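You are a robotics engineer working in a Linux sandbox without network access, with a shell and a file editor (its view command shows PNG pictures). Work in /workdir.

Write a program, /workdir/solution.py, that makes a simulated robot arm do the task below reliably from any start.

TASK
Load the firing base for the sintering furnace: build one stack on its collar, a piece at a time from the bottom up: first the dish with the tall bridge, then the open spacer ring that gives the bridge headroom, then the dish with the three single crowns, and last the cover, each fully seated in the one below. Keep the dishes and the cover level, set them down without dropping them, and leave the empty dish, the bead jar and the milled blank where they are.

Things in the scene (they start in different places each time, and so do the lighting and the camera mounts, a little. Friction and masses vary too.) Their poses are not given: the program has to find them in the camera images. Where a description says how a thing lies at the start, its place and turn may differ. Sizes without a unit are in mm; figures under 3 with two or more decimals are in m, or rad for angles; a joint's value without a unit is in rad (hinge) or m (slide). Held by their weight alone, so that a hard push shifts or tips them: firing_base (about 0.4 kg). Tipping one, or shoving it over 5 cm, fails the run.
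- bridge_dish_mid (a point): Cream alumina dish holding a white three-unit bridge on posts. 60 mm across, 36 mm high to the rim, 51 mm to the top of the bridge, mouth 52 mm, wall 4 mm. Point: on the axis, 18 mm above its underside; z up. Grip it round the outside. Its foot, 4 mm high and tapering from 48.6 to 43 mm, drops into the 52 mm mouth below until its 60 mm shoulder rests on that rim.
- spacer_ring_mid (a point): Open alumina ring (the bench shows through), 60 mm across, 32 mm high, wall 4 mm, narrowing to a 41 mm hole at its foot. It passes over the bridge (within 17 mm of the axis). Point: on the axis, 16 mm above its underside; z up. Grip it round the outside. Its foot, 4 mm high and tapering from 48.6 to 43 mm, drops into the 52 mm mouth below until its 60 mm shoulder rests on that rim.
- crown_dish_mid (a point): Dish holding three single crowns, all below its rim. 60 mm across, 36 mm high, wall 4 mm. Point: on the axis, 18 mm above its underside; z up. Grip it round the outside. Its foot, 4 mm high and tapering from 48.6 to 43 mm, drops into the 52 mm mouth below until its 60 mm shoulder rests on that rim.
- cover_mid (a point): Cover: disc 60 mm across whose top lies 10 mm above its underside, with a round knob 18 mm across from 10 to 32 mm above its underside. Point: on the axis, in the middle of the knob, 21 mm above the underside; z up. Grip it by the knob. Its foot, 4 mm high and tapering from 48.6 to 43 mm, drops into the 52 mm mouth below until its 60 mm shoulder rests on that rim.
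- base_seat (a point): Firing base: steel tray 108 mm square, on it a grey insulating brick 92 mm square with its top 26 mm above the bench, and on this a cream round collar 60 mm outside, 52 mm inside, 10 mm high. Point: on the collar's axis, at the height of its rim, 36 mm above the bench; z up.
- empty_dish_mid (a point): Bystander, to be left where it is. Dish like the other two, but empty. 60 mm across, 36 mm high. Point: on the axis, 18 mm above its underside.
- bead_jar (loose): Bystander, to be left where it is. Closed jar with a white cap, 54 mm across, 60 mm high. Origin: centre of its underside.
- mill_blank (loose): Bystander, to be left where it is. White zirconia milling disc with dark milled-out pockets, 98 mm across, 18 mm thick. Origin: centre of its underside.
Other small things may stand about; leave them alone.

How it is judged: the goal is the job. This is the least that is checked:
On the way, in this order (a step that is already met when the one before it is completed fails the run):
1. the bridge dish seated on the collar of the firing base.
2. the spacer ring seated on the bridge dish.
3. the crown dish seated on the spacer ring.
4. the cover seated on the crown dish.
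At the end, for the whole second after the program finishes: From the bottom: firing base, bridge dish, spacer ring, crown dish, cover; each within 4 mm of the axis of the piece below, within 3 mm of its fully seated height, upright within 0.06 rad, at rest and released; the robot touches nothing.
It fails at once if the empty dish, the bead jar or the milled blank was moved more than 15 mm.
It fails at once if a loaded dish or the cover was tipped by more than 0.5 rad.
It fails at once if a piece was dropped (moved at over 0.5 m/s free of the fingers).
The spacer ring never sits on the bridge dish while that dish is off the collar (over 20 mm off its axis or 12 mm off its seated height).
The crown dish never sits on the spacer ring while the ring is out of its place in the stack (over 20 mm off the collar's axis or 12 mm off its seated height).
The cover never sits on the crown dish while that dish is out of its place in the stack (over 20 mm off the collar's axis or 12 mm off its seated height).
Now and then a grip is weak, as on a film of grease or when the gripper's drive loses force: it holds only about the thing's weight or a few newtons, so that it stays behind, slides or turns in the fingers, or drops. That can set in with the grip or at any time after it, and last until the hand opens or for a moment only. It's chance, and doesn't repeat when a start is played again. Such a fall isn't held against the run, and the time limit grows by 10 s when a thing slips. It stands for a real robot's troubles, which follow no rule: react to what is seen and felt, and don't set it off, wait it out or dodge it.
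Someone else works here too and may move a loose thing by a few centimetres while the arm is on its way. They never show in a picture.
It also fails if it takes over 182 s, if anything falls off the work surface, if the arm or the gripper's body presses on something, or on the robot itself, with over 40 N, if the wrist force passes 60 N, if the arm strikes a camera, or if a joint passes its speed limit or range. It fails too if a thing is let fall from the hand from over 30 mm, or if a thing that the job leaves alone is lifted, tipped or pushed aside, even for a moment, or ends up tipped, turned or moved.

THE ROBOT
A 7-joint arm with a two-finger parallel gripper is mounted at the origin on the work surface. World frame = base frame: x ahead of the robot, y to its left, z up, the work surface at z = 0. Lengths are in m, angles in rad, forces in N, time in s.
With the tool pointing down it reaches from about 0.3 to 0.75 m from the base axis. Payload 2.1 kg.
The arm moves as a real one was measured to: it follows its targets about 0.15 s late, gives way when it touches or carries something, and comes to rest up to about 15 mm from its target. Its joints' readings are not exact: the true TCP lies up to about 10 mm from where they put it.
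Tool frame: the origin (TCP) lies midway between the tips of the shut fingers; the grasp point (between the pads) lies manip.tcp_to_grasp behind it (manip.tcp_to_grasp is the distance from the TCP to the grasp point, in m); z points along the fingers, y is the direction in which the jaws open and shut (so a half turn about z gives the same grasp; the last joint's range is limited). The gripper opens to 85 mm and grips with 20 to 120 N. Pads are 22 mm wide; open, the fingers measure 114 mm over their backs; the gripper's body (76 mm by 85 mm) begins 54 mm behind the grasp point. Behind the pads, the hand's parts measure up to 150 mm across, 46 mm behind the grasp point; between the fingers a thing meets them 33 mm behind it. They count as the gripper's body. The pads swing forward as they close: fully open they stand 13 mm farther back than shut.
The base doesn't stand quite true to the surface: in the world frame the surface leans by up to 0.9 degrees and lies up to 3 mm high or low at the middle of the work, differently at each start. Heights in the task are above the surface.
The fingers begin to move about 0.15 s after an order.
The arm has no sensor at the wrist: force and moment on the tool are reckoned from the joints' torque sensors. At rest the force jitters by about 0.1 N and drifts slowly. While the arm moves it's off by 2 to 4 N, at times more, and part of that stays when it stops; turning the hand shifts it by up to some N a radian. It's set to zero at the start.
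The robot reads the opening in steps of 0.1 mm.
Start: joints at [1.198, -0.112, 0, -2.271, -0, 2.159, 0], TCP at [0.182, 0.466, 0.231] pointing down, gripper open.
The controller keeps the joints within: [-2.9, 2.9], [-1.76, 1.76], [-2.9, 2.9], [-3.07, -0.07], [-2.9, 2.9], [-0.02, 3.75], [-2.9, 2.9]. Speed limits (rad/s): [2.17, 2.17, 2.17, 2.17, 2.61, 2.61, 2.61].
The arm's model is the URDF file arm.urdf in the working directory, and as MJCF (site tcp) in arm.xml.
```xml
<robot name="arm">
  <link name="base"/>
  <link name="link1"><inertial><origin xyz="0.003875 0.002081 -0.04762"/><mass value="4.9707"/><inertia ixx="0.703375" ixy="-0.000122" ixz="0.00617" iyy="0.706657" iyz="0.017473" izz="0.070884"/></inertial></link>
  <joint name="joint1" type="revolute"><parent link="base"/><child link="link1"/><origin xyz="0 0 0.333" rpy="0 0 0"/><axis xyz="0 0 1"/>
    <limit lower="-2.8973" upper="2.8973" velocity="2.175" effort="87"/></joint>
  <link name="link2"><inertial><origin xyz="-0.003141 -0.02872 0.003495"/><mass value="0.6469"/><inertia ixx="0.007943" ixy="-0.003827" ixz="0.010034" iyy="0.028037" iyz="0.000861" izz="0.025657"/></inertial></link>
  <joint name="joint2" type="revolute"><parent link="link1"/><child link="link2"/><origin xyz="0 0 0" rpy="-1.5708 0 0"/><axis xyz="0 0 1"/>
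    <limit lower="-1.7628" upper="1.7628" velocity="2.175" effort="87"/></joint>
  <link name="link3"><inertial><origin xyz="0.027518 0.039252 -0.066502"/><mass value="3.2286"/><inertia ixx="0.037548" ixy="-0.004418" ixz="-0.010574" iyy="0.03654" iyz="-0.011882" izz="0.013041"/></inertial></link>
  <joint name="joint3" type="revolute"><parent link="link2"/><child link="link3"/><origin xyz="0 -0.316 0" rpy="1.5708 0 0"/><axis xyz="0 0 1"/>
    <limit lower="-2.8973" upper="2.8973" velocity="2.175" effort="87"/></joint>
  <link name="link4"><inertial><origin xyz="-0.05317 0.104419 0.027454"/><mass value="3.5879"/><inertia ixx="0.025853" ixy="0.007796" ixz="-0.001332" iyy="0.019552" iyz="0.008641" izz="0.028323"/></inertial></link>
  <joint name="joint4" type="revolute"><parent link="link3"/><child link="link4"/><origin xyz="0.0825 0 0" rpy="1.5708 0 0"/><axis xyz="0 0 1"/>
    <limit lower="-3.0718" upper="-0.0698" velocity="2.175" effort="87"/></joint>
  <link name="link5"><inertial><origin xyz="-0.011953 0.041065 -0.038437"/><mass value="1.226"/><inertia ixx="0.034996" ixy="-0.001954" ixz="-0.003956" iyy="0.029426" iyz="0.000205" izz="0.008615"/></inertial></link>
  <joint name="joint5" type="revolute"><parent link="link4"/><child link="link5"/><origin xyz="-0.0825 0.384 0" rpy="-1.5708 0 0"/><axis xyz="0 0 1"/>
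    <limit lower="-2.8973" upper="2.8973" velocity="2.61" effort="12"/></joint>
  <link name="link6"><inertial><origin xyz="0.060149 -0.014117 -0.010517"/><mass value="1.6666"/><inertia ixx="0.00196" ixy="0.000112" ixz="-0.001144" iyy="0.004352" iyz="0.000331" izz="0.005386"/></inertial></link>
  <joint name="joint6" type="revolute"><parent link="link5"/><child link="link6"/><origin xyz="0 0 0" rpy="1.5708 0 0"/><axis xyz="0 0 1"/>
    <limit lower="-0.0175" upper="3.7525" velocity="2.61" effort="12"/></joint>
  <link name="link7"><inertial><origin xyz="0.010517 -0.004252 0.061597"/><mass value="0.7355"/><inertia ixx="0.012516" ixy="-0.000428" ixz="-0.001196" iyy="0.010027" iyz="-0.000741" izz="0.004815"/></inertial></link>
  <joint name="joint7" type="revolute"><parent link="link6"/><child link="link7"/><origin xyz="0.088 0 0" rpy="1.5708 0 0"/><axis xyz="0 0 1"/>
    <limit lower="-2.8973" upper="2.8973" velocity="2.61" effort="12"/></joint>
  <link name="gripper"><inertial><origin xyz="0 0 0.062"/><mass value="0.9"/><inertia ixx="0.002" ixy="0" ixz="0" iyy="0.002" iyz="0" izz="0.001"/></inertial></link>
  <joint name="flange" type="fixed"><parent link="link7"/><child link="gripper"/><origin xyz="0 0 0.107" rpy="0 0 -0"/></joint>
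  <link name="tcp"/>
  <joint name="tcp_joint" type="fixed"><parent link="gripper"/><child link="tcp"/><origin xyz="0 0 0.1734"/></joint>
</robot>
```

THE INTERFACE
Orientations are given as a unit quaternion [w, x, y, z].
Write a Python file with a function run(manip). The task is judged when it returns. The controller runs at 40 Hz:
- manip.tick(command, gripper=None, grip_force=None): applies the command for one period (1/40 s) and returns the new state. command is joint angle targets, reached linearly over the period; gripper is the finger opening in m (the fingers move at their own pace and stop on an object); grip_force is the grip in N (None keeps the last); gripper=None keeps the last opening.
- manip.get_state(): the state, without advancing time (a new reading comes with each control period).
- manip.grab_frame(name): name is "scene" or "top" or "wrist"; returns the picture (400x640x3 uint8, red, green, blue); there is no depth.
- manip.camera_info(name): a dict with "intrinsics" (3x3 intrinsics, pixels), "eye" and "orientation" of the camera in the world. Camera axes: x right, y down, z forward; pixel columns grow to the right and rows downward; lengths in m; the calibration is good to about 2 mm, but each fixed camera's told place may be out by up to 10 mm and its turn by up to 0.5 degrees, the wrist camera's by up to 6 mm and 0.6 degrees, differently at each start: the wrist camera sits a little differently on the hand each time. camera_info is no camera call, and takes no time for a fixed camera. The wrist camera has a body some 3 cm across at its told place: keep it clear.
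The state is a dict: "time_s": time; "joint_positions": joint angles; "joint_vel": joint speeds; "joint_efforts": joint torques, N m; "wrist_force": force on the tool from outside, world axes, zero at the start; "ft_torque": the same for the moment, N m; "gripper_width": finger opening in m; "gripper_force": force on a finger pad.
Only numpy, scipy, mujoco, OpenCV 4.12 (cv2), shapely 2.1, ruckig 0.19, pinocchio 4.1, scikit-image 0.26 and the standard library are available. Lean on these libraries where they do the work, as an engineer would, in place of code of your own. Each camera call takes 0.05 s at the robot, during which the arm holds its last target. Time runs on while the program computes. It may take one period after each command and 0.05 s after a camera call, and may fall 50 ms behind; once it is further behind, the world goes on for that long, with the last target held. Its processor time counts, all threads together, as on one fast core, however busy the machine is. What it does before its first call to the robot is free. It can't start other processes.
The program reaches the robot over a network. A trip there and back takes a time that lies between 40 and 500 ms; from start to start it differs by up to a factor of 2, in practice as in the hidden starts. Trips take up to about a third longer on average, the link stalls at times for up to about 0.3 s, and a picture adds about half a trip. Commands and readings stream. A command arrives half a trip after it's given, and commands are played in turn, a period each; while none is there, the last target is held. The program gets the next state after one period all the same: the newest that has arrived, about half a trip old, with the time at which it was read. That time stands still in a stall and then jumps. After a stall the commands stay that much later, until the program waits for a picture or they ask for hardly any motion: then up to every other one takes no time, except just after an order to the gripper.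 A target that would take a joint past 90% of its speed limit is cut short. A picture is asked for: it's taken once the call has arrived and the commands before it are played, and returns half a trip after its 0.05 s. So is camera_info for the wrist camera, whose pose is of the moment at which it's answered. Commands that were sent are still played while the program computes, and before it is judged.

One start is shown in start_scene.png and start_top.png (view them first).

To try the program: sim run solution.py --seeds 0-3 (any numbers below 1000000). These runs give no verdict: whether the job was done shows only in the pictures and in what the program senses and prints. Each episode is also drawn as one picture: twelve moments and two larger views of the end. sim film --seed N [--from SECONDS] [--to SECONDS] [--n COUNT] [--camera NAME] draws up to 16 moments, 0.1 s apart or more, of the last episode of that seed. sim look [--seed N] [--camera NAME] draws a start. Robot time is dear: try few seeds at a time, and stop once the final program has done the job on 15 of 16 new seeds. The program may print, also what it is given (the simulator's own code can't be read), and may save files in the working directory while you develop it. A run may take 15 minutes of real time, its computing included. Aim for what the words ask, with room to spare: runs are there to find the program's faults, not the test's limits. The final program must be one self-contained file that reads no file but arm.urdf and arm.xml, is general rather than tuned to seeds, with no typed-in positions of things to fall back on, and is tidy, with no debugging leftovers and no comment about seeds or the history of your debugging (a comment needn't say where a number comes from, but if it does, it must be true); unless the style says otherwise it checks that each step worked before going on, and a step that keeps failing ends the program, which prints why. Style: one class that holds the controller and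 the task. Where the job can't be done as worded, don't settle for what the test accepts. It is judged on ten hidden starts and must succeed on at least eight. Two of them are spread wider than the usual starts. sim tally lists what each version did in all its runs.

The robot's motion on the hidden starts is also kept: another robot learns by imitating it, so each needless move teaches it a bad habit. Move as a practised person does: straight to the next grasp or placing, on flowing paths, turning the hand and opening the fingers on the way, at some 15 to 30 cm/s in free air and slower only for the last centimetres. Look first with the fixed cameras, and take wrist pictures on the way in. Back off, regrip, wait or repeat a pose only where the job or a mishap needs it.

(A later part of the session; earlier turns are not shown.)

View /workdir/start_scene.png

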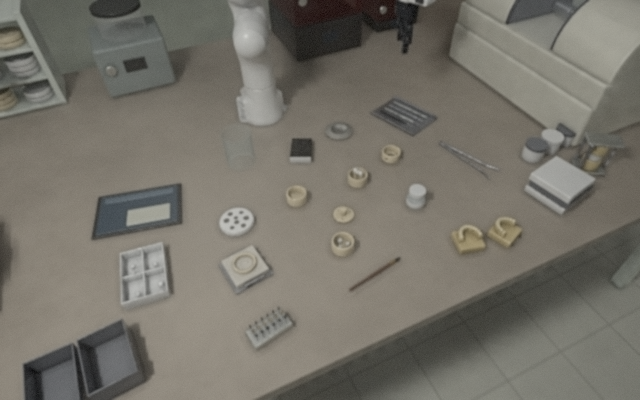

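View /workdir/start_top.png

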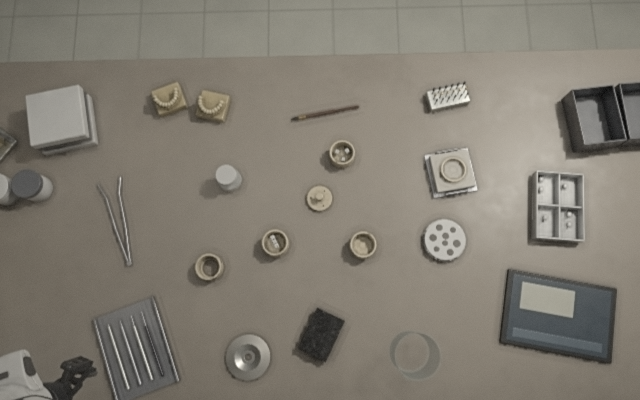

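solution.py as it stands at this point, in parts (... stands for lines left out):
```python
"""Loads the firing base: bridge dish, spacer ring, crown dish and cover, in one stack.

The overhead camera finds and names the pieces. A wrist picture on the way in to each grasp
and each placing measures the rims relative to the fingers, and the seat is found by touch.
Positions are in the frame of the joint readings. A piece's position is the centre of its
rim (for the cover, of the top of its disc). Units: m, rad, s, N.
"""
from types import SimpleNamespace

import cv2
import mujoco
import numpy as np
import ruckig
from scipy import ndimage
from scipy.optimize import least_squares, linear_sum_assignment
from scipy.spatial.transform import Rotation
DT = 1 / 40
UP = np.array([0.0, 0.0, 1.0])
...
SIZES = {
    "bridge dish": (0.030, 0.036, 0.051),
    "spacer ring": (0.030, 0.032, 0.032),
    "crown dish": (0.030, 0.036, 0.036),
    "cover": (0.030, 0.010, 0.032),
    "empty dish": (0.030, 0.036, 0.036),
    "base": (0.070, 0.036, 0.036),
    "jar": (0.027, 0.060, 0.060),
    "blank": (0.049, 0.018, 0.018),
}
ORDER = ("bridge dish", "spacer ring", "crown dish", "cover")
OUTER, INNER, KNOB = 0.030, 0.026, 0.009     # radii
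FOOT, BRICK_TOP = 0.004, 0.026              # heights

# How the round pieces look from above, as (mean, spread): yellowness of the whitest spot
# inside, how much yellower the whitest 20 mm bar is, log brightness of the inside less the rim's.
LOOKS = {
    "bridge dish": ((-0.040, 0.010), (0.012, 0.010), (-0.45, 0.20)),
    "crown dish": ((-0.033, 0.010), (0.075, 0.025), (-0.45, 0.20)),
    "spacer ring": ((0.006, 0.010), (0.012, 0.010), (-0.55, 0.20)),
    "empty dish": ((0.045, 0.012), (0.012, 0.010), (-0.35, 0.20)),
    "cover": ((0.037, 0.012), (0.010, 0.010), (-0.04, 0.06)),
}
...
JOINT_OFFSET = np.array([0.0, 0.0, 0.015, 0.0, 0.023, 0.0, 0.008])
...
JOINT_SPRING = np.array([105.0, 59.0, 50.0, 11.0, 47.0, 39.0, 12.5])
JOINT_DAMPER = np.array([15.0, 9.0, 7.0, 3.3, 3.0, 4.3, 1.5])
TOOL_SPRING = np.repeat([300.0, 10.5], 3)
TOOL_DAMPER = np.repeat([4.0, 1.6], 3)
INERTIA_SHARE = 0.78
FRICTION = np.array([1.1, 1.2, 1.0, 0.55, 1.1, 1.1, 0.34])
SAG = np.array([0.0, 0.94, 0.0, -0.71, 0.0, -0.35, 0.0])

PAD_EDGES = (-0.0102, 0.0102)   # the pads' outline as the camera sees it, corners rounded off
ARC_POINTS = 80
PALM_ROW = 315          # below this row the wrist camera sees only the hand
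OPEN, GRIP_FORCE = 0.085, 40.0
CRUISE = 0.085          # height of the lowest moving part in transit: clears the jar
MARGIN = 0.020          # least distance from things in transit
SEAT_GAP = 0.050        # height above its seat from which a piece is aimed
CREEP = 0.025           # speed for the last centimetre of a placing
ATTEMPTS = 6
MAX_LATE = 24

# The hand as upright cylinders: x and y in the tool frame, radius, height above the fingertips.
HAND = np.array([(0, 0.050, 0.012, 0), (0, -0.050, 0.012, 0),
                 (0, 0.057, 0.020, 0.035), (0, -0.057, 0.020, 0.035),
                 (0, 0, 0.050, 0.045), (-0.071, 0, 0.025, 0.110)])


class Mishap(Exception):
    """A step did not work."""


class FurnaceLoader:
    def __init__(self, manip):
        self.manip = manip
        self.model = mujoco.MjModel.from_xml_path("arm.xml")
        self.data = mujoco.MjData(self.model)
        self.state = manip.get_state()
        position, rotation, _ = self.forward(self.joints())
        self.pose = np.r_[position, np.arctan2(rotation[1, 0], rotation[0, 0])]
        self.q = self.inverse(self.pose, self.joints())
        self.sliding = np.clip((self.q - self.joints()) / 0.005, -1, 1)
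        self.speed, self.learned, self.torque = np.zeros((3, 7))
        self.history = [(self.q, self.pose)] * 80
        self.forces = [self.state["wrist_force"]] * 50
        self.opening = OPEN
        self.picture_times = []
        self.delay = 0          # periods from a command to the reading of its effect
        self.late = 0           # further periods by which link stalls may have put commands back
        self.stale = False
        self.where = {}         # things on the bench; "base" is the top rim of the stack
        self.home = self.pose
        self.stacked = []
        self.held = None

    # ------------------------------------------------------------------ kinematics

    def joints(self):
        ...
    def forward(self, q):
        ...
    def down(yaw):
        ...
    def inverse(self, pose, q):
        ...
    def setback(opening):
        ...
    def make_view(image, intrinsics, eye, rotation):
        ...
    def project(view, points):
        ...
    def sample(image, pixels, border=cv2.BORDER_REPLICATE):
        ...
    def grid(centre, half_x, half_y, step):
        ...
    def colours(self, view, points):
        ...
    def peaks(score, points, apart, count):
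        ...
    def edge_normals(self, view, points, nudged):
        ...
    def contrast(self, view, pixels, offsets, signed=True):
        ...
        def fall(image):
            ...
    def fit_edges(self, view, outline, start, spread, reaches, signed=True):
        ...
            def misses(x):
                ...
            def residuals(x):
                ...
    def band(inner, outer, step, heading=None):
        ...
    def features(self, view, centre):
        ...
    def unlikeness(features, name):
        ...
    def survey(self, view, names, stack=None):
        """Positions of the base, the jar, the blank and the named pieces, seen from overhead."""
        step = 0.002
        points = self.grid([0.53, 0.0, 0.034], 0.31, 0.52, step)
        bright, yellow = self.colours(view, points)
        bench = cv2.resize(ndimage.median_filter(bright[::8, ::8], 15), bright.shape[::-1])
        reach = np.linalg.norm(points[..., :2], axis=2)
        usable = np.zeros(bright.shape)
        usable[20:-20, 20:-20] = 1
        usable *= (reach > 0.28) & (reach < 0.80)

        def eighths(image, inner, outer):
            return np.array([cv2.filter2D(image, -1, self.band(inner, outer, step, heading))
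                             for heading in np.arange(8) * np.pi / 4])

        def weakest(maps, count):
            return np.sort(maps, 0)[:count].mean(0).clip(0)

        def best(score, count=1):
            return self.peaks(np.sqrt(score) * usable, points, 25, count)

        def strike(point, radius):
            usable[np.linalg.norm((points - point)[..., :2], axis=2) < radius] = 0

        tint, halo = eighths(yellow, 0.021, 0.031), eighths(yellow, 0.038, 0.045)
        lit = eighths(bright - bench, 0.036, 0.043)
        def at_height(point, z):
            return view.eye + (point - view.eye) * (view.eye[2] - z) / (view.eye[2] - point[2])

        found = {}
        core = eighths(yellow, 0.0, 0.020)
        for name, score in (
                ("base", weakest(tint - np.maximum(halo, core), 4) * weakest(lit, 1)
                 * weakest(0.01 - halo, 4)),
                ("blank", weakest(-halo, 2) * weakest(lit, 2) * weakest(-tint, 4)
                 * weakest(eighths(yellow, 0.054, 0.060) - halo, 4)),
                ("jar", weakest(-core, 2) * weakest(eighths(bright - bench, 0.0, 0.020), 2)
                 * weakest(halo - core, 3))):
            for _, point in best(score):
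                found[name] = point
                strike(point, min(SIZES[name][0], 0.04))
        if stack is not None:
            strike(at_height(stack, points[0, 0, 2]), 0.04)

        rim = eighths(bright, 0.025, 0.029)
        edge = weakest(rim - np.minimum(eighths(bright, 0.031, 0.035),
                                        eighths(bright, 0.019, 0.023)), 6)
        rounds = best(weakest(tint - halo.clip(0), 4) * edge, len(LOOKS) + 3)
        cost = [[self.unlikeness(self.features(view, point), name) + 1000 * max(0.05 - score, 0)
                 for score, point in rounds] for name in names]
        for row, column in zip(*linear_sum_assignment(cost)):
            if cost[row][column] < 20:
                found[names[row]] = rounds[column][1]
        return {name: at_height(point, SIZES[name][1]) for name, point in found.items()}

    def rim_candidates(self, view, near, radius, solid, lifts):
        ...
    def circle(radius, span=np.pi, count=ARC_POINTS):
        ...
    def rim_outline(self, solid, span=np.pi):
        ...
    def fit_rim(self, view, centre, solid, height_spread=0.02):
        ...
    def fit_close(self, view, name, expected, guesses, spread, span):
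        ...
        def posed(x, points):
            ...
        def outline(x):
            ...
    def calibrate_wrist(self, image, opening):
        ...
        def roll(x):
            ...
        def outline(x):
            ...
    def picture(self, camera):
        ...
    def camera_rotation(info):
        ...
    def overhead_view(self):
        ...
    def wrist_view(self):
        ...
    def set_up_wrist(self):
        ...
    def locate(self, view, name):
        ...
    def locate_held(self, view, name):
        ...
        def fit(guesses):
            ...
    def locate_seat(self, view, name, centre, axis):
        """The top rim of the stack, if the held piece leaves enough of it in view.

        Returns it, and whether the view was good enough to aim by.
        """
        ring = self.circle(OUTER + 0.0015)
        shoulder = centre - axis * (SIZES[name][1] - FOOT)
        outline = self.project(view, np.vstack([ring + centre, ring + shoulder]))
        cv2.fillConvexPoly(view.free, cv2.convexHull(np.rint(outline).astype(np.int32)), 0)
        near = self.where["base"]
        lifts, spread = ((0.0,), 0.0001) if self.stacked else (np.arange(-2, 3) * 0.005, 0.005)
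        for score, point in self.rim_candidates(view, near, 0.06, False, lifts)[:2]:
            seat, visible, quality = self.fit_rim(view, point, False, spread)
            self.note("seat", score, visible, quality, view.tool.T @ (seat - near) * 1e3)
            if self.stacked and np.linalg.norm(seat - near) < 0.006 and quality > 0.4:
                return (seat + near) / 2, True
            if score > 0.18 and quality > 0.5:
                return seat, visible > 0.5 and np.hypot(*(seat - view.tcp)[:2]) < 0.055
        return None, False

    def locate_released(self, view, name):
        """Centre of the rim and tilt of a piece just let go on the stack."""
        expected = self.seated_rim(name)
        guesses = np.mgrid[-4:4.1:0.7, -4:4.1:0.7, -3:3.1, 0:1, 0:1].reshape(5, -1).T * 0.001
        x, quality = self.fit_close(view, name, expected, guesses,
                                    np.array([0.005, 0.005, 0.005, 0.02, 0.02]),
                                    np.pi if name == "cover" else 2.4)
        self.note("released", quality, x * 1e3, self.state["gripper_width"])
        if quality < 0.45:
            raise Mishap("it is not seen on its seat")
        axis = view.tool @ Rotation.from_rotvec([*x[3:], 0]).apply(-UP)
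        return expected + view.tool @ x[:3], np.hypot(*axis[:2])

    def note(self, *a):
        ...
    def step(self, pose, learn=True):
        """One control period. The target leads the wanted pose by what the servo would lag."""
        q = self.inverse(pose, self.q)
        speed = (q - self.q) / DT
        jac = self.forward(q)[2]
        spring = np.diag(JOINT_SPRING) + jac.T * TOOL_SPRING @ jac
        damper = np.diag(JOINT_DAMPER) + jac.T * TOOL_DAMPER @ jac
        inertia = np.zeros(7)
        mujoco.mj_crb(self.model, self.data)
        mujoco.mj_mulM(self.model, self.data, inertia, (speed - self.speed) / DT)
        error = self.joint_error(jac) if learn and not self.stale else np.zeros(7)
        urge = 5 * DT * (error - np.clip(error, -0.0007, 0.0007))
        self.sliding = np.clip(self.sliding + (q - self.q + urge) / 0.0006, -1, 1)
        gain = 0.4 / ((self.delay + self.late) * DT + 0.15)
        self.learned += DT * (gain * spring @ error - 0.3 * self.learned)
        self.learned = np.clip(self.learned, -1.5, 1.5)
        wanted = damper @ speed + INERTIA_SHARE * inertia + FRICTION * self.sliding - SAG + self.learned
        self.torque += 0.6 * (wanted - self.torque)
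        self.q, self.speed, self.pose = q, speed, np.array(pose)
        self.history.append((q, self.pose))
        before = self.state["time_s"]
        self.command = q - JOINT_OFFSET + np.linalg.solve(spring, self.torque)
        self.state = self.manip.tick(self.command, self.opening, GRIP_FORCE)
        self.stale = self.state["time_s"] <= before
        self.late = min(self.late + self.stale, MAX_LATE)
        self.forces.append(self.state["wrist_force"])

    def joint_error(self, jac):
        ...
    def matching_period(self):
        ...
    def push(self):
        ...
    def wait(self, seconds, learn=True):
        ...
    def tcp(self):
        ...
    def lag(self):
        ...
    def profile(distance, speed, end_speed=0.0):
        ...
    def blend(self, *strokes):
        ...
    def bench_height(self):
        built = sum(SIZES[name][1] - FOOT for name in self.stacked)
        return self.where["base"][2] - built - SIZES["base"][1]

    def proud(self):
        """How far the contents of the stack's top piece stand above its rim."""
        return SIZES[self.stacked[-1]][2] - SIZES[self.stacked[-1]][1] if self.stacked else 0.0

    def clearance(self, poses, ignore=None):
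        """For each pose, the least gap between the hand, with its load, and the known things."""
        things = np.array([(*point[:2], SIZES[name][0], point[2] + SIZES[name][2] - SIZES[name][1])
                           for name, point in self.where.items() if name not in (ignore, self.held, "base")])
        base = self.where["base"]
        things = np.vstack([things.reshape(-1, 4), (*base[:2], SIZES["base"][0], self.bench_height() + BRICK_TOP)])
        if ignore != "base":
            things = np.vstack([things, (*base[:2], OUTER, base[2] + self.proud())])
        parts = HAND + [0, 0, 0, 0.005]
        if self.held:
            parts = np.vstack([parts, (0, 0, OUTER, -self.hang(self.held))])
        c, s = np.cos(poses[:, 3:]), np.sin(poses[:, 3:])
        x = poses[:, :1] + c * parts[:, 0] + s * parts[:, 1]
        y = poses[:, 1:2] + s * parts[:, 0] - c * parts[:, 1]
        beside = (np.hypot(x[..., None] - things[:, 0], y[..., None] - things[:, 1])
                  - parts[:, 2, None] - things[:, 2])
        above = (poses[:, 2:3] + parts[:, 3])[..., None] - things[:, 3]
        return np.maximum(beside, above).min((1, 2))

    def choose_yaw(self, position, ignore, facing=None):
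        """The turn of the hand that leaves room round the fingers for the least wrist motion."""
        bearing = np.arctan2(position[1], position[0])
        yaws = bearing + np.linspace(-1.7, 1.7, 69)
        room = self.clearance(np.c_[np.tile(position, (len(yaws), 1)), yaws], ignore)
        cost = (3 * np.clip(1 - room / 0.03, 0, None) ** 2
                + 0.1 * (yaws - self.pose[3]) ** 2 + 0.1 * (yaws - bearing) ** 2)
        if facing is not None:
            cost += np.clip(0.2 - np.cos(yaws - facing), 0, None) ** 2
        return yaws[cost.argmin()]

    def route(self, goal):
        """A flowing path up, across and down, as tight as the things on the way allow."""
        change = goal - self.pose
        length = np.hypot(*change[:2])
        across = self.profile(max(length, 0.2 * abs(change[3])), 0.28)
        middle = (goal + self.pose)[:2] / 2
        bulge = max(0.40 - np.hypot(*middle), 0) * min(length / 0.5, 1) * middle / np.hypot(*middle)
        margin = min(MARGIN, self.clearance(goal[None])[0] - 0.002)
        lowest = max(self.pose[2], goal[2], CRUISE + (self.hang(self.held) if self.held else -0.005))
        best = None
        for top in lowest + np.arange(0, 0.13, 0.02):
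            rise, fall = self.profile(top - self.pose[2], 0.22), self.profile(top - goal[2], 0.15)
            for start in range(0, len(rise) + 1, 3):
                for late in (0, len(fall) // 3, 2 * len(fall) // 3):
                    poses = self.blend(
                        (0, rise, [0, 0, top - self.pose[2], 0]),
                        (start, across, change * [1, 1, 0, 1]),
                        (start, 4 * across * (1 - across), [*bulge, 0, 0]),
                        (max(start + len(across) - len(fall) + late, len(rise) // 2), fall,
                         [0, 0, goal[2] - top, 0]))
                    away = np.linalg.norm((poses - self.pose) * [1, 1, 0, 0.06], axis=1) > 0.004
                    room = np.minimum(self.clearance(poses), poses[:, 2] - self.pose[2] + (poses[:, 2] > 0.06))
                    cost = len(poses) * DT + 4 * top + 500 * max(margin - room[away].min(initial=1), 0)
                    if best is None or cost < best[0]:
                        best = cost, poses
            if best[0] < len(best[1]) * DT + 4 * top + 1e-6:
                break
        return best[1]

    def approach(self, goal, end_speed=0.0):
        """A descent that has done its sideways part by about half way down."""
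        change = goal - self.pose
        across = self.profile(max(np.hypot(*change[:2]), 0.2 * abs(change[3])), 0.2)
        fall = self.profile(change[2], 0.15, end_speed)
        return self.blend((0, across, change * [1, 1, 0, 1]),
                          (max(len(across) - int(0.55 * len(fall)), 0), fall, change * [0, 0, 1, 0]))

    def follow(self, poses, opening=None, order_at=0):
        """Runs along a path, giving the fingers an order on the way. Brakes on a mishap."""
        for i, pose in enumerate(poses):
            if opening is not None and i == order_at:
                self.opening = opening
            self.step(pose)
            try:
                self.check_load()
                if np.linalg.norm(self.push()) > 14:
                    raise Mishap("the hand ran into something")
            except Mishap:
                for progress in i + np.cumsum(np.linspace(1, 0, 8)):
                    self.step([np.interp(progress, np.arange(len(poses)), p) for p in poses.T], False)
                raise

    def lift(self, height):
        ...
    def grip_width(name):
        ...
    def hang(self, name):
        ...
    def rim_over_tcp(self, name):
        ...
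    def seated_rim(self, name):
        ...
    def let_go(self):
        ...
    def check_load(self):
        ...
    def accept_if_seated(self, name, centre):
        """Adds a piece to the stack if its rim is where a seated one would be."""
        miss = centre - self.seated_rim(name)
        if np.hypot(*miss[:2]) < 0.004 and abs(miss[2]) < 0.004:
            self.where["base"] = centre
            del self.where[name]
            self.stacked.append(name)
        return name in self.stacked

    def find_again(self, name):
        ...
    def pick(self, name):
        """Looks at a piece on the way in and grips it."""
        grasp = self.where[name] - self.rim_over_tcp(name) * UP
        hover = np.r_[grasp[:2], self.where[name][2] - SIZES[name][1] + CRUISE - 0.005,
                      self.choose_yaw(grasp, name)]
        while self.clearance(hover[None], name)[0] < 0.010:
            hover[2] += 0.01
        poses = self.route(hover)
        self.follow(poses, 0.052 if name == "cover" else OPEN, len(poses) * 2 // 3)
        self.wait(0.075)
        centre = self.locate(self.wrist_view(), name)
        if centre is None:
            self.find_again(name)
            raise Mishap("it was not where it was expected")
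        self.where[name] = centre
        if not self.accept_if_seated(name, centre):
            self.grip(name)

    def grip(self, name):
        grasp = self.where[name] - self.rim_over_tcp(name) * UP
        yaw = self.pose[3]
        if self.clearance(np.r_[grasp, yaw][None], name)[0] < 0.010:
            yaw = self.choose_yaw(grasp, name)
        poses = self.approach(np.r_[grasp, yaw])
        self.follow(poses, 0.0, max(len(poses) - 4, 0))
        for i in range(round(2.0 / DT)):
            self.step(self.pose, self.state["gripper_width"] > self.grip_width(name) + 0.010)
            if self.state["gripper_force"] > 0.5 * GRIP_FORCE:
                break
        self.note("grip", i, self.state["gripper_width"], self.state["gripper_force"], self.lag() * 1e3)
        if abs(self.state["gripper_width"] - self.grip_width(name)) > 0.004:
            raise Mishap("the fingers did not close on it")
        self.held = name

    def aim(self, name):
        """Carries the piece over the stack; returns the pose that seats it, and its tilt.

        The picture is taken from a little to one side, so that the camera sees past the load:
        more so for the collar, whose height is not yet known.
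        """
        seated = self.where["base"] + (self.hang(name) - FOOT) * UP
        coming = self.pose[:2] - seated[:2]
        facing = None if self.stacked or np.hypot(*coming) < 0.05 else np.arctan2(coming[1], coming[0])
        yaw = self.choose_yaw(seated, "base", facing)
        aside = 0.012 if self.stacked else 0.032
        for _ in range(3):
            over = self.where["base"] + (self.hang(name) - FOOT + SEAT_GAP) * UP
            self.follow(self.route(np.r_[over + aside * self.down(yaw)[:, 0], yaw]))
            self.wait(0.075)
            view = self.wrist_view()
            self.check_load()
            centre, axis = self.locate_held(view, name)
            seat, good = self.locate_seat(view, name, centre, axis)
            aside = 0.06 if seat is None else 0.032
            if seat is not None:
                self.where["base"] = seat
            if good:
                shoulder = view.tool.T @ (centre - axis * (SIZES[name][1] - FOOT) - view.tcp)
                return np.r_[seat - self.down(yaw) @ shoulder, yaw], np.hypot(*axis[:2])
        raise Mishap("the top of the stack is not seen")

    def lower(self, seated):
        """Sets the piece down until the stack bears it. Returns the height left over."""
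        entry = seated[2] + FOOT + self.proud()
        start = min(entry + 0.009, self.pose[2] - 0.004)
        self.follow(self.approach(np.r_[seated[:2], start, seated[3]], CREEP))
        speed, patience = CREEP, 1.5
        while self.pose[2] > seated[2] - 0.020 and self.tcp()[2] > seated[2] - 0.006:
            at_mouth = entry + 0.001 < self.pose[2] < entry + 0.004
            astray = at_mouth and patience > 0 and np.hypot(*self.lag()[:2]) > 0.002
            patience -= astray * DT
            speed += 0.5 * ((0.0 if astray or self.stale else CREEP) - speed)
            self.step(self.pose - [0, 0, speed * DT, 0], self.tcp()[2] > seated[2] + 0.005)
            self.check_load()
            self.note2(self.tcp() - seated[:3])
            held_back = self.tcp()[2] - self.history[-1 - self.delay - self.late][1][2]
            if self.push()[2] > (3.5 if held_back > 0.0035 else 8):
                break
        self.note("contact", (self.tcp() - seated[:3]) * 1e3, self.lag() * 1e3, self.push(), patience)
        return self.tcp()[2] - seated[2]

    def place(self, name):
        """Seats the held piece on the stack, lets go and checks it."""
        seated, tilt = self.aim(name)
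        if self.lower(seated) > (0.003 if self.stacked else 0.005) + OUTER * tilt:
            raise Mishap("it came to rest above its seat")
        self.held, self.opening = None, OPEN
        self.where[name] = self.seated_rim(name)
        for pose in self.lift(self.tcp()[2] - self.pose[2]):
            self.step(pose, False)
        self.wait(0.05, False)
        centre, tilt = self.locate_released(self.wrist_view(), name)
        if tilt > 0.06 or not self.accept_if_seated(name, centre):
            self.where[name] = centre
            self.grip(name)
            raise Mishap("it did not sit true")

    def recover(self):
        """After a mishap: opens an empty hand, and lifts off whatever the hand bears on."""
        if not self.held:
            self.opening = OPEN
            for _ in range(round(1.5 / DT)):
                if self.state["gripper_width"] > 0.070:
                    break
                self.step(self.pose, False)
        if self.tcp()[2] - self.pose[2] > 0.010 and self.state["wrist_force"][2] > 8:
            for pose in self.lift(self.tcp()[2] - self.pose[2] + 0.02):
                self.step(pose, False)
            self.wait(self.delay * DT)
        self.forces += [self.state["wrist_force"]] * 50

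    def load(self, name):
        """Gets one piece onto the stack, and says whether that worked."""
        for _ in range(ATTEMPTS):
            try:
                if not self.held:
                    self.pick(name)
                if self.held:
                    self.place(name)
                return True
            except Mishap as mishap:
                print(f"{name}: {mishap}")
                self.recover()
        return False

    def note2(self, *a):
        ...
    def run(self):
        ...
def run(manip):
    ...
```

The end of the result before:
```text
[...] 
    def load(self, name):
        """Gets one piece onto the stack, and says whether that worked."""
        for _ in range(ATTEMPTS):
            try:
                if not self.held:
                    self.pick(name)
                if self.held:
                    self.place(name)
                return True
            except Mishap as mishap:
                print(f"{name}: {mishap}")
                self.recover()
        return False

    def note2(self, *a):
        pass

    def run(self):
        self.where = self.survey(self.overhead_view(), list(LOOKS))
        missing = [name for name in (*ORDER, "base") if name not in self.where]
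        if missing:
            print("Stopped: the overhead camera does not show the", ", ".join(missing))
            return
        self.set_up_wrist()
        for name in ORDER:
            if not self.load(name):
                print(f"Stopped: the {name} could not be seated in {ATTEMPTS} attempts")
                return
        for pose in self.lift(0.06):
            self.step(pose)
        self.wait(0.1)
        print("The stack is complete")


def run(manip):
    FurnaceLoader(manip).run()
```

```bash
cd /workdir; cp solution.py v_dev.py; python - <<'E'
import re
s=open('solution.py').read()
def cut(a,b,new):
    global s
    i=s.index(a);j=s.index(b,i) if b else len(s);s=s[:i]+new+s[j:]
def rep(a,b):
    global s
    assert a in s,a
    s=s.replace(a,b)
s=re.sub(r'    def note2?\(self, \*a\):\n        pass\n\n','',s)
s=re.sub(r' +self\.note2?\(.*\n','',s)
rep("Positions are in the frame of the joint readings. A piece's position is the centre of its\nrim (for the cover, of the top of its disc). Units: m, rad, s, N.",
    "A piece's position is the centre of its rim (for the cover, of the top of its disc). A pose is\nthe TCP's x, y, z and yaw, with the tool pointing down. Units: m, rad, s, N.")
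cut("PAD_EDGES =","# The hand as",'''PAD_EDGES = (-0.0102, 0.0102)   # tool x of the pads' edges as the wrist camera sees them
PALM_ROW = 315          # below this row the wrist camera sees only the hand
COLLAR_RANGE = 0.987    # true over fitted distance of the collar, whose edges look a little small
ARC_POINTS = 80

OPEN, KNOB_OPEN, GRIP_FORCE = 0.085, 0.052, 40.0
CRUISE = 0.085          # height of the lowest moving part in transit: clears the jar
MARGIN = 0.020          # least distance from things in transit
SEAT_GAP = 0.050        # height above its seat from which a piece is aimed
CREEP = 0.025           # speed for the last centimetre of a placing
MAX_LATE = 24           # most periods by which link stalls are taken to put commands back
ATTEMPTS = 6

''')
rep("OUTER, INNER, KNOB = 0.030, 0.026, 0.009     # radii","OUTER, INNER, KNOB = 0.030, 0.026, 0.009    # radii")
cut("class Mishap","    def __init__",'''class FurnaceLoader:
    """The arm's controller, the vision and the task."""

    class Mishap(Exception):
        """A step did not work."""

''')
s=s.replace("raise Mishap","raise self.Mishap").replace("except Mishap","except self.Mishap")
rep('''        self.command = q - JOINT_OFFSET + np.linalg.solve(spring, self.torque)
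        self.state = self.manip.tick(self.command,''','''        command = q - JOINT_OFFSET + np.linalg.solve(spring, self.torque)
        self.state = self.manip.tick(command,''')
rep("        urge = 5 * DT","        # Friction is offset in the direction that the path, or failing that the error, calls for.\n        urge = 5 * DT")
rep('''        tint, halo = eighths(yellow, 0.021, 0.031), eighths(yellow, 0.038, 0.045)
        lit = eighths(bright - bench, 0.036, 0.043)
''','')
rep('''        found = {}
        core = eighths(yellow, 0.0, 0.020)
''','''        # Yellowness inside, on and around a rim, and brightness around it.
        core = eighths(yellow, 0.0, 0.020)
        tint = eighths(yellow, 0.021, 0.031)
        halo = eighths(yellow, 0.038, 0.045)
        lit = eighths(bright - bench, 0.036, 0.043)
        found = {}
''')
rep('''the named pieces, seen from overhead."""''','''the named pieces, seen from overhead.

        A stack that already stands is left out of the search.
        """''')
rep('''        for score, point in self.rim_candidates(view, near, 0.06, False, lifts)[:2]:
            seat, visible, quality = self.fit_rim(view, point, False, spread)
''','''        for score, point in self.rim_candidates(view, near, 0.06, False, lifts)[:2]:
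            seat, visible, quality = self.fit_rim(view, point, False, spread)
            if not self.stacked:
                seat = view.eye + COLLAR_RANGE * (seat - view.eye)
''')
rep("                return (seat + near) / 2, True","                # Measured once from above the depth at which the pieces meet, and now from below.\n                return (seat + near) / 2, True".replace("Measured once from above the depth at which the pieces meet, and now from below.","Seen nearer than the held foot before and farther now, so a skewed view cancels."))
cut("    def clearance(","        c, s = np.cos(poses",'''    def clearance(self, poses, ignore=None):
        """For each pose, the least gap between the hand, with its load, and the known things."""
        x, y, rim = self.where["base"]
        things = [(x, y, SIZES["base"][0], self.bench_height() + BRICK_TOP)]
        if ignore != "base":
            things.append((x, y, OUTER, rim + self.proud()))
        for name, (x, y, rim) in self.where.items():
            if name not in (ignore, self.held, "base"):
                radius, rim_height, height = SIZES[name]
                things.append((x, y, radius, rim + height - rim_height))
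        things = np.array(things)
        parts = HAND + [0, 0, 0, self.setback(2 * OUTER)]
        if self.held:
            parts = np.vstack([parts, (0, 0, OUTER, -self.hang(self.held))])
''')
rep('''        """The turn of the hand that leaves room round the fingers for the least wrist motion."""''','''        """The turn of the hand that leaves room round the fingers for the least wrist motion.

        If a heading is given, the tool's x axis is kept from pointing away from it.
        """''')
rep("0.1 * (yaws - bearing) ** 2","0.05 * (yaws - bearing) ** 2")
cut("    def route(","    def approach(",'''    def arches(self, goal, top):
        """Paths up to a height, across and down, with the three strokes variously overlapped."""
        change = goal - self.pose
        length = np.hypot(*change[:2])
        across = self.profile(max(length, 0.2 * abs(change[3])), 0.26)
        rise, fall = self.profile(top - self.pose[2], 0.20), self.profile(top - goal[2], 0.15)
        # A long way across bends outwards, round the arm's own base.
        middle = (goal + self.pose)[:2] / 2
        bulge = middle * max(0.40 / np.hypot(*middle) - 1, 0) * min(length / 0.5, 1)
        for start in range(0, len(rise) + 1, 3):
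            descents = [(start, across)] if len(across) > len(fall) else []
            descents += [(max(start + len(across) - len(fall) * share // 3, len(rise) // 2), fall)
                         for share in (3, 2, 1)]
            for descent in descents:
                yield self.blend((0, rise, [0, 0, top - self.pose[2], 0]),
                                 (start, across, change * [1, 1, 0, 1]),
                                 (start, 4 * across * (1 - across), [*bulge, 0, 0]),
                                 (*descent, [0, 0, goal[2] - top, 0]))

    def route(self, goal):
        """The lowest and quickest flowing path that keeps clear of the things on the way."""
        margin = min(MARGIN, self.clearance(goal[None])[0] - 0.002)
        lift_off = min(self.pose[2] + MARGIN, 0.06)

        def shortfall(poses):
            away = np.linalg.norm((poses - self.pose) * [1, 1, 0, 0.06], axis=1) > 0.004
            lacking = np.maximum(margin - self.clearance(poses), lift_off - poses[:, 2])
            return lacking[away].max(initial=0.0)

        hanging = self.hang(self.held) if self.held else -self.setback(2 * OUTER)
        lowest = max(self.pose[2], goal[2], CRUISE + hanging)
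        options = []
        for top in lowest + np.arange(0, 0.13, 0.02):
            options += [(shortfall(poses), len(poses), poses) for poses in self.arches(goal, top)]
            lacking, _, poses = min(options, key=lambda option: option[:2])
            if lacking == 0:
                break
        return poses

''')
rep('''        hover = np.r_[grasp[:2], self.where[name][2] - SIZES[name][1] + CRUISE - 0.005,
                      self.choose_yaw(grasp, name)]''','''        height = self.where[name][2] - SIZES[name][1] + CRUISE - self.setback(2 * OUTER)
        hover = np.r_[grasp[:2], height, self.choose_yaw(grasp, name)]''')
rep('0.052 if name == "cover"','KNOB_OPEN if name == "cover"')
cut("    def grip(self","    def aim(",'''    def grip(self, name):
        """Goes down round a piece that has just been measured, and closes the fingers on it."""
        grasp = self.where[name] - self.rim_over_tcp(name) * UP
        yaw = self.pose[3]
        if self.clearance(np.r_[grasp, yaw][None], name)[0] < 0.008:
            yaw = self.choose_yaw(grasp, name)
        poses = self.approach(np.r_[grasp, yaw])
        self.follow(poses, 0.0, max(len(poses) - 4, 0))
        closed_for = 0.0
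        for _ in range(round(2.5 / DT)):
            gap = self.state["gripper_width"] - self.grip_width(name)
            if abs(gap) < 0.004 and self.state["gripper_force"] > 0.5 * GRIP_FORCE:
                self.held = name
                return
            closed_for += DT * (gap < 0.004 and not self.stale)
            if closed_for > 0.3:
                break
            self.step(self.pose, gap > 0.010)
        raise self.Mishap("the fingers did not get a firm hold of it")

''')
rep('''            if seat is not None:
                self.where["base"] = seat
''','''            if seat is not None:
                self.correct_base(seat)
''')
rep('''    def aim(self''','''    def correct_base(self, seat):
        """Takes over the measured seat. A small error is the overhead camera's, common to all things."""
        error = (seat - self.where["base"]) * [1, 1, 0]
        if not self.stacked and np.linalg.norm(error) < 0.022:
            self.where = {name: point + error for name, point in self.where.items()}
        self.where["base"] = seat

    def aim(self''')
rep('''        if self.lower(seated) > (0.003 if self.stacked else 0.005) + OUTER * tilt:
''','''        # A height that repeats is more likely the seat's own; the picture afterwards decides.
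        allowed = (0.003 if self.stacked else 0.004) + OUTER * tilt + 0.0015 * self.refusals
        if self.lower(seated) > allowed:
            self.refusals += 1
''')
rep('''says whether that worked."""
''','''says whether that worked."""
        self.refusals = 0
''')
rep("        self.held = None\n\n","        self.held = None\n        self.refusals = 0       # times the present piece came to rest too high\n\n")
rep('''            self.where["base"] = centre
            del''','''            print(f"{name}: seated, {1e3 * np.hypot(*miss[:2]):.1f} mm off the axis below "
                  f"and {1e3 * miss[2]:+.1f} mm off the expected height")
            self.where["base"] = centre
            del''')
rep('''        """Sets the piece down until the stack bears it. Returns the height left over."""''','''        """Sets the piece down until the stack bears it. Returns the height left over.

        It holds back at the mouth for as long as the arm is still off to one side.
        """''')
rep("        self.forces += [self.state","        self.forces += [self.state") 
open('solution.py','w').write(s)
E
awk 'length>104{print FILENAME": "FNR": "length}' solution.py; sed -n 318,600p solution.py
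```

```text
solution.py: 348: 105
solution.py: 352: 105
solution.py: 804: 105
    def rim_candidates(self, view, near, radius, solid, lifts):
        """Places within a radius where a wrist picture shows a rim or a solid disc."""
        step = 0.001
        x, y = np.mgrid[-33:34, -33:34] * step
        r = np.hypot(x, y) + 1e-9
        profile = -np.exp(-((r - OUTER) / step) ** 2)
        if not solid:
            profile += np.exp(-((r - INNER) / step) ** 2)
        profile /= abs(profile).sum() * r
        scores = []
        for lift in lifts:
            points = self.grid(near + lift * UP, radius + 0.033, radius + 0.033, step)
            pixels = self.project(view, points)
            slope = np.array(np.gradient(self.sample(view.grey + view.tint, pixels)))
            slope *= self.sample(view.free, pixels, cv2.BORDER_CONSTANT)
            slope /= np.hypot(*slope) + 4
            scores.append(sum(cv2.filter2D(s, -1, profile * axis) for s, axis in zip(slope, (x, y))))
        points[..., 2] = near[2] + np.take(lifts, np.argmax(scores, 0))
        inside = np.linalg.norm((points - near)[..., :2], axis=2) < radius
        return self.peaks(np.max(scores, 0) * inside, points, 41, 4)

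    @staticmethod
    def circle(radius, span=np.pi, count=ARC_POINTS):
        """Points of a level circle, or of an arc about its -x side."""
        angles = np.pi + span * (2 * (np.arange(count) + 0.5) / count - 1)
        return radius * np.c_[np.cos(angles), np.sin(angles), 0 * angles]

    def rim_outline(self, solid, span=np.pi):
        """A rim's edges about its centre, and their copies nudged off the rim."""
        edges = [(OUTER, 1e-4)] if solid else [(OUTER, 1e-4), (INNER, -1e-4)]
        return np.array([np.vstack([self.circle(radius + side * nudge, span) for radius, nudge in edges])
                         for side in (0, 1)])

    def fit_rim(self, view, centre, solid, height_spread=0.02):
        """Centre of a level rim, the share of it in view, and the share of its better edge that fits."""
        shape = self.rim_outline(solid)
        centre, hits = self.fit_edges(view, lambda x: x + shape, centre,
                                      np.array([0.02, 0.02, height_spread]), (4, 2.5, 2))
        hits = hits.reshape(-1, ARC_POINTS)
        seen = np.isfinite(hits)
        return centre, seen.mean(), np.max(np.nansum(hits, 1) / np.maximum(seen.sum(1), 15))

    def fit_close(self, view, name, expected, guesses, spread, span):
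        """Fits a piece between the fingers, where the hand's shade may reverse its edges.

        A guess is a shift from the expected place and a tilt, both in the tool frame. Returns
        the fitted one, and the share of the visible edges that it explains.
        """
        solid, depth = name == "cover", SIZES[name][1] - FOOT
        shoulder = [self.circle(OUTER + nudge, 0.95, 40) + depth * UP for nudge in (0, 1e-4)]
        edges = [self.rim_outline(solid, span), shoulder]
        if solid:
            knob_top = (SIZES[name][1] - SIZES[name][2]) * UP
            edges.append([self.circle(KNOB + nudge, np.pi, 40) + knob_top for nudge in (0, 1e-4)])
        shape = np.concatenate(edges, 1)

        def posed(x, points):
            turn = Rotation.from_rotvec(np.c_[x[:, 3:], 0 * x[:, 0]]).as_matrix()
            return expected + (x[:, None, :3] + points @ turn.transpose(0, 2, 1)) @ view.tool.T

        def outline(x):
            return posed(np.array([x, x]), shape)

        pixels = self.project(view, posed(guesses, shape[0, ::2]))
        normal = self.edge_normals(view, *outline(np.zeros(5)))[::2]
        score = np.tanh(self.contrast(view, pixels, 1.2 * normal, False) / 20)
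        score = (score * self.sample(view.free, pixels)).mean(1)
        x, hits = self.fit_edges(view, outline, guesses[score.argmax()], spread, (3, 2), False)
        return x, np.nansum(hits) / max(np.isfinite(hits).sum(), 60)

    def calibrate_wrist(self, image, opening):
        """Corrects the wrist camera's place on the hand from the outline of the open pads."""
        view = self.make_view(image, self.wrist_intrinsics, self.mount_eye, self.mount_rotation)
        u = np.linspace(0.15, 0.85, 16)[:, None]
        points, nudged = [], []
        for side in (-1, 1):
            near, far = (np.array([x, side * opening / 2, -self.setback(opening)]) for x in PAD_EDGES)
            for a, b, inward in ((near, far, [0, 0, -1]),
                                 (far, far - 0.018 * UP, [-1, 0, 0]),
                                 (near, near + [0, side * 0.006, 0], [0, 0, -1])):
                points.append(a + u * (b - a))
                nudged.append(points[-1] + 1e-4 * np.array(inward))
        shape = np.array([np.vstack(points), np.vstack(nudged)])

        def roll(x):
            return cv2.Rodrigues(x[3] * self.mount_rotation[:, 2])[0]

        def outline(x):
            return (shape - self.mount_eye - x[:3]) @ roll(x) + self.mount_eye

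        shifts = np.mgrid[-7:8, -7:8, -7:8, 0:1].reshape(4, -1).T * 0.001
        fall = self.contrast(view, self.project(view, shape[0] - shifts[:, None, :3]),
                             1.5 * self.edge_normals(view, *shape))
        start = shifts[np.tanh(fall / 50).sum(1).argmax()]
        x, hits = self.fit_edges(view, outline, start, np.full(4, 0.01), (3, 2))
        if np.nanmean(hits) > 0.5:
            self.mount_eye = self.mount_eye + x[:3]
            self.mount_rotation = roll(x) @ self.mount_rotation

    # ------------------------------------------------------------------ cameras

    def picture(self, camera):
        """Takes a picture; the time it takes also tells the link's delay."""
        before = self.manip.get_state()["time_s"]
        image = self.manip.grab_frame(camera)
        self.state = self.manip.get_state()
        self.picture_times.append(self.state["time_s"] - before)
        trip = (np.median(self.picture_times) - 0.05) / 1.5
        self.delay = round((max(trip, 0.04) + 0.045) / DT)
        self.history += self.history[-1:] * (self.delay + 1)
        self.late = 0
        return image

    @staticmethod
    def camera_rotation(info):
        return Rotation.from_quat(np.roll(info["orientation"], -1)).as_matrix()

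    def overhead_view(self):
        info = self.manip.camera_info("top")
        return self.make_view(self.picture("top"), info["intrinsics"], info["eye"],
                              self.camera_rotation(info))

    def wrist_view(self):
        image = self.picture("wrist")
        position, rotation, _ = self.forward(self.joints())
        view = self.make_view(image, self.wrist_intrinsics, position + rotation @ self.mount_eye,
                              rotation @ self.mount_rotation)
        view.tcp, view.tool = position, rotation
        view.free[PALM_ROW:] = 0
        return view

    def set_up_wrist(self):
        info = self.manip.camera_info("wrist")
        position, rotation, _ = self.forward(self.state["joint_positions"])
        self.wrist_intrinsics = info["intrinsics"]
        self.mount_eye = rotation.T @ (info["eye"] - position)
        self.mount_rotation = rotation.T @ self.camera_rotation(info)
        self.calibrate_wrist(self.picture("wrist"), self.state["gripper_width"])

    def locate(self, view, name):
        """Finds a loose piece in a wrist picture, near where it was last known to be."""
        solid, near = name == "cover", self.where[name]
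        for score, point in self.rim_candidates(view, near, 0.075, solid, (-0.010, 0.0, 0.010)):
            centre, _, quality = self.fit_rim(view, point, solid)
            features = self.features(view, centre)
            look = min(LOOKS, key=lambda n: self.unlikeness(features, n))
            if name == "spacer ring" and np.linalg.norm(centre - self.seated_rim(name)) < 0.02:
                look = name     # on the stack, the bridge shows through it
            if score > 0.3 and quality > (0.65 if solid else 0.5) and look == name:
                return centre
        return None

    def locate_held(self, view, name):
        """Centre and axis of the rim of the piece in the hand, which may have slid or turned."""
        expected = view.tcp - view.tool[:, 2] * self.rim_over_tcp(name)

        def fit(guesses):
            return self.fit_close(view, name, expected, guesses.reshape(5, -1).T * 0.001,
                                  np.array([0.005, 0.001, 0.005, 0.002, 0.02]), 2.0)

        x, quality = fit(np.mgrid[-5:5.1:0.5, -1:1.1, -4:4.1, 0:1, -30:31:30])
        if quality < 0.58:
            slipped, better = fit(np.mgrid[-12:13, 0:1, -6:25:1.5, 0:1, -400:401:80])
            if better > quality + 0.12:
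                x, quality = slipped, better
        if quality < 0.35:
            x = np.zeros(5)
        return expected + view.tool @ x[:3], view.tool @ Rotation.from_rotvec([*x[3:], 0]).apply(-UP)

    def locate_seat(self, view, name, centre, axis):
        """The top rim of the stack, if the held piece leaves enough of it in view.

        Returns it, and whether the view was good enough to aim by.
        """
        ring = self.circle(OUTER + 0.0015)
        shoulder = centre - axis * (SIZES[name][1] - FOOT)
        outline = self.project(view, np.vstack([ring + centre, ring + shoulder]))
        cv2.fillConvexPoly(view.free, cv2.convexHull(np.rint(outline).astype(np.int32)), 0)
        near = self.where["base"]
        lifts, spread = ((0.0,), 0.0001) if self.stacked else (np.arange(-2, 3) * 0.005, 0.005)
        for score, point in self.rim_candidates(view, near, 0.06, False, lifts)[:2]:
            seat, visible, quality = self.fit_rim(view, point, False, spread)
            if not self.stacked:
                seat = view.eye + COLLAR_RANGE * (seat - view.eye)
            if self.stacked and np.linalg.norm(seat - near) < 0.006 and quality > 0.4:
                # Seen nearer than the held foot before and farther now, so a skewed view cancels.
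                return (seat + near) / 2, True
            if score > 0.18 and quality > 0.5:
                return seat, visible > 0.5 and np.hypot(*(seat - view.tcp)[:2]) < 0.055
        return None, False

    def locate_released(self, view, name):
        """Centre of the rim and tilt of a piece just let go on the stack."""
        expected = self.seated_rim(name)
        guesses = np.mgrid[-4:4.1:0.7, -4:4.1:0.7, -3:3.1, 0:1, 0:1].reshape(5, -1).T * 0.001
        x, quality = self.fit_close(view, name, expected, guesses,
                                    np.array([0.005, 0.005, 0.005, 0.02, 0.02]),
                                    np.pi if name == "cover" else 2.4)
        if quality < 0.45:
            raise self.Mishap("it is not seen on its seat")
        axis = view.tool @ Rotation.from_rotvec([*x[3:], 0]).apply(-UP)
        return expected + view.tool @ x[:3], np.hypot(*axis[:2])

    # ------------------------------------------------------------------ servo

    def step(self, pose, learn=True):
        """One control period. The target leads the wanted pose by what the servo would lag."""
        q = self.inverse(pose, self.q)
        speed = (q - self.q) / DT
        jac = self.forward(q)[2]
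        spring = np.diag(JOINT_SPRING) + jac.T * TOOL_SPRING @ jac
        damper = np.diag(JOINT_DAMPER) + jac.T * TOOL_DAMPER @ jac
        inertia = np.zeros(7)
        mujoco.mj_crb(self.model, self.data)
        mujoco.mj_mulM(self.model, self.data, inertia, (speed - self.speed) / DT)
        error = self.joint_error(jac) if learn and not self.stale else np.zeros(7)
        # Friction is offset in the direction that the path, or failing that the error, calls for.
        urge = 5 * DT * (error - np.clip(error, -0.0007, 0.0007))
        self.sliding = np.clip(self.sliding + (q - self.q + urge) / 0.0006, -1, 1)
        gain = 0.4 / ((self.delay + self.late) * DT + 0.15)
        self.learned += DT * (gain * spring @ error - 0.3 * self.learned)
        self.learned = np.clip(self.learned, -1.5, 1.5)
        wanted = damper @ speed + INERTIA_SHARE * inertia + FRICTION * self.sliding - SAG + self.learned
        self.torque += 0.6 * (wanted - self.torque)
        self.q, self.speed, self.pose = q, speed, np.array(pose)
        self.history.append((q, self.pose))
        before = self.state["time_s"]
        command = q - JOINT_OFFSET + np.linalg.solve(spring, self.torque)
        self.state = self.manip.tick(command, self.opening, GRIP_FORCE)
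        self.stale = self.state["time_s"] <= before
        self.late = min(self.late + self.stale, MAX_LATE)
        self.forces.append(self.state["wrist_force"])

    def joint_error(self, jac):
        """The joint motion that would bring the tool back on its path, discounted at speed.

        It spares the third and fifth joints, which friction holds still.
        """
        back = self.matching_period()
        wanted = self.history[back][0]
        pace = np.linalg.norm(wanted - self.history[back - 1][0]) / DT
        weighted = jac.T / np.repeat([0.0005, 0.006], 3) ** 2 @ jac
        ease = np.array([0.05, 0.05, 0.002, 0.05, 0.004, 0.05, 0.05])
        error = np.linalg.solve(weighted + np.diag(ease ** -2),
                                weighted @ (wanted - self.joints()))
        return error / (1 + (pace / 0.4) ** 2)

    def matching_period(self):
        """Index in the history of the pose that the reading answers to, allowing for link stalls."""
        tcp = self.tcp()
        return min(range(-self.delay, -4 - self.delay - self.late, -1),
                   key=lambda i: np.linalg.norm(self.history[i][1][:3] - tcp))

    def push(self):
        """The change in outside force from about a second ago, free of single spikes."""
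        return np.median(self.forces[-3:], 0) - np.median(self.forces[-50:-10], 0)

    def wait(self, seconds, learn=True):
        for _ in range(round(seconds / DT)):
            self.step(self.pose, learn)

    def tcp(self):
        return self.forward(self.joints())[0]

    def lag(self):
        """Where the TCP is, less where it was meant to be at the time of the reading."""
        return self.tcp() - self.history[self.matching_period()][1][:3]

    # ------------------------------------------------------------------ paths

    @staticmethod
    def profile(distance, speed, end_speed=0.0):
        """Share of a jerk-limited move that is done after each period."""
        distance = max(abs(distance), 1e-5)
        order, motion = ruckig.InputParameter(1), ruckig.Trajectory(1)
        order.target_position, order.target_velocity = [distance], [end_speed]
        order.max_velocity, order.max_acceleration, order.max_jerk = [speed], [0.8], [4.0]
        ruckig.Ruckig(1).calculate(order, motion)
        times = np.linspace(0, motion.duration, int(np.ceil(motion.duration / DT)) + 1)[1:]
        return np.array([motion.at_time(t)[0][0] for t in times]) / distance

    def blend(self, *strokes):
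        """Poses of overlapping strokes, each given as (first period, profile, change of pose)."""
```

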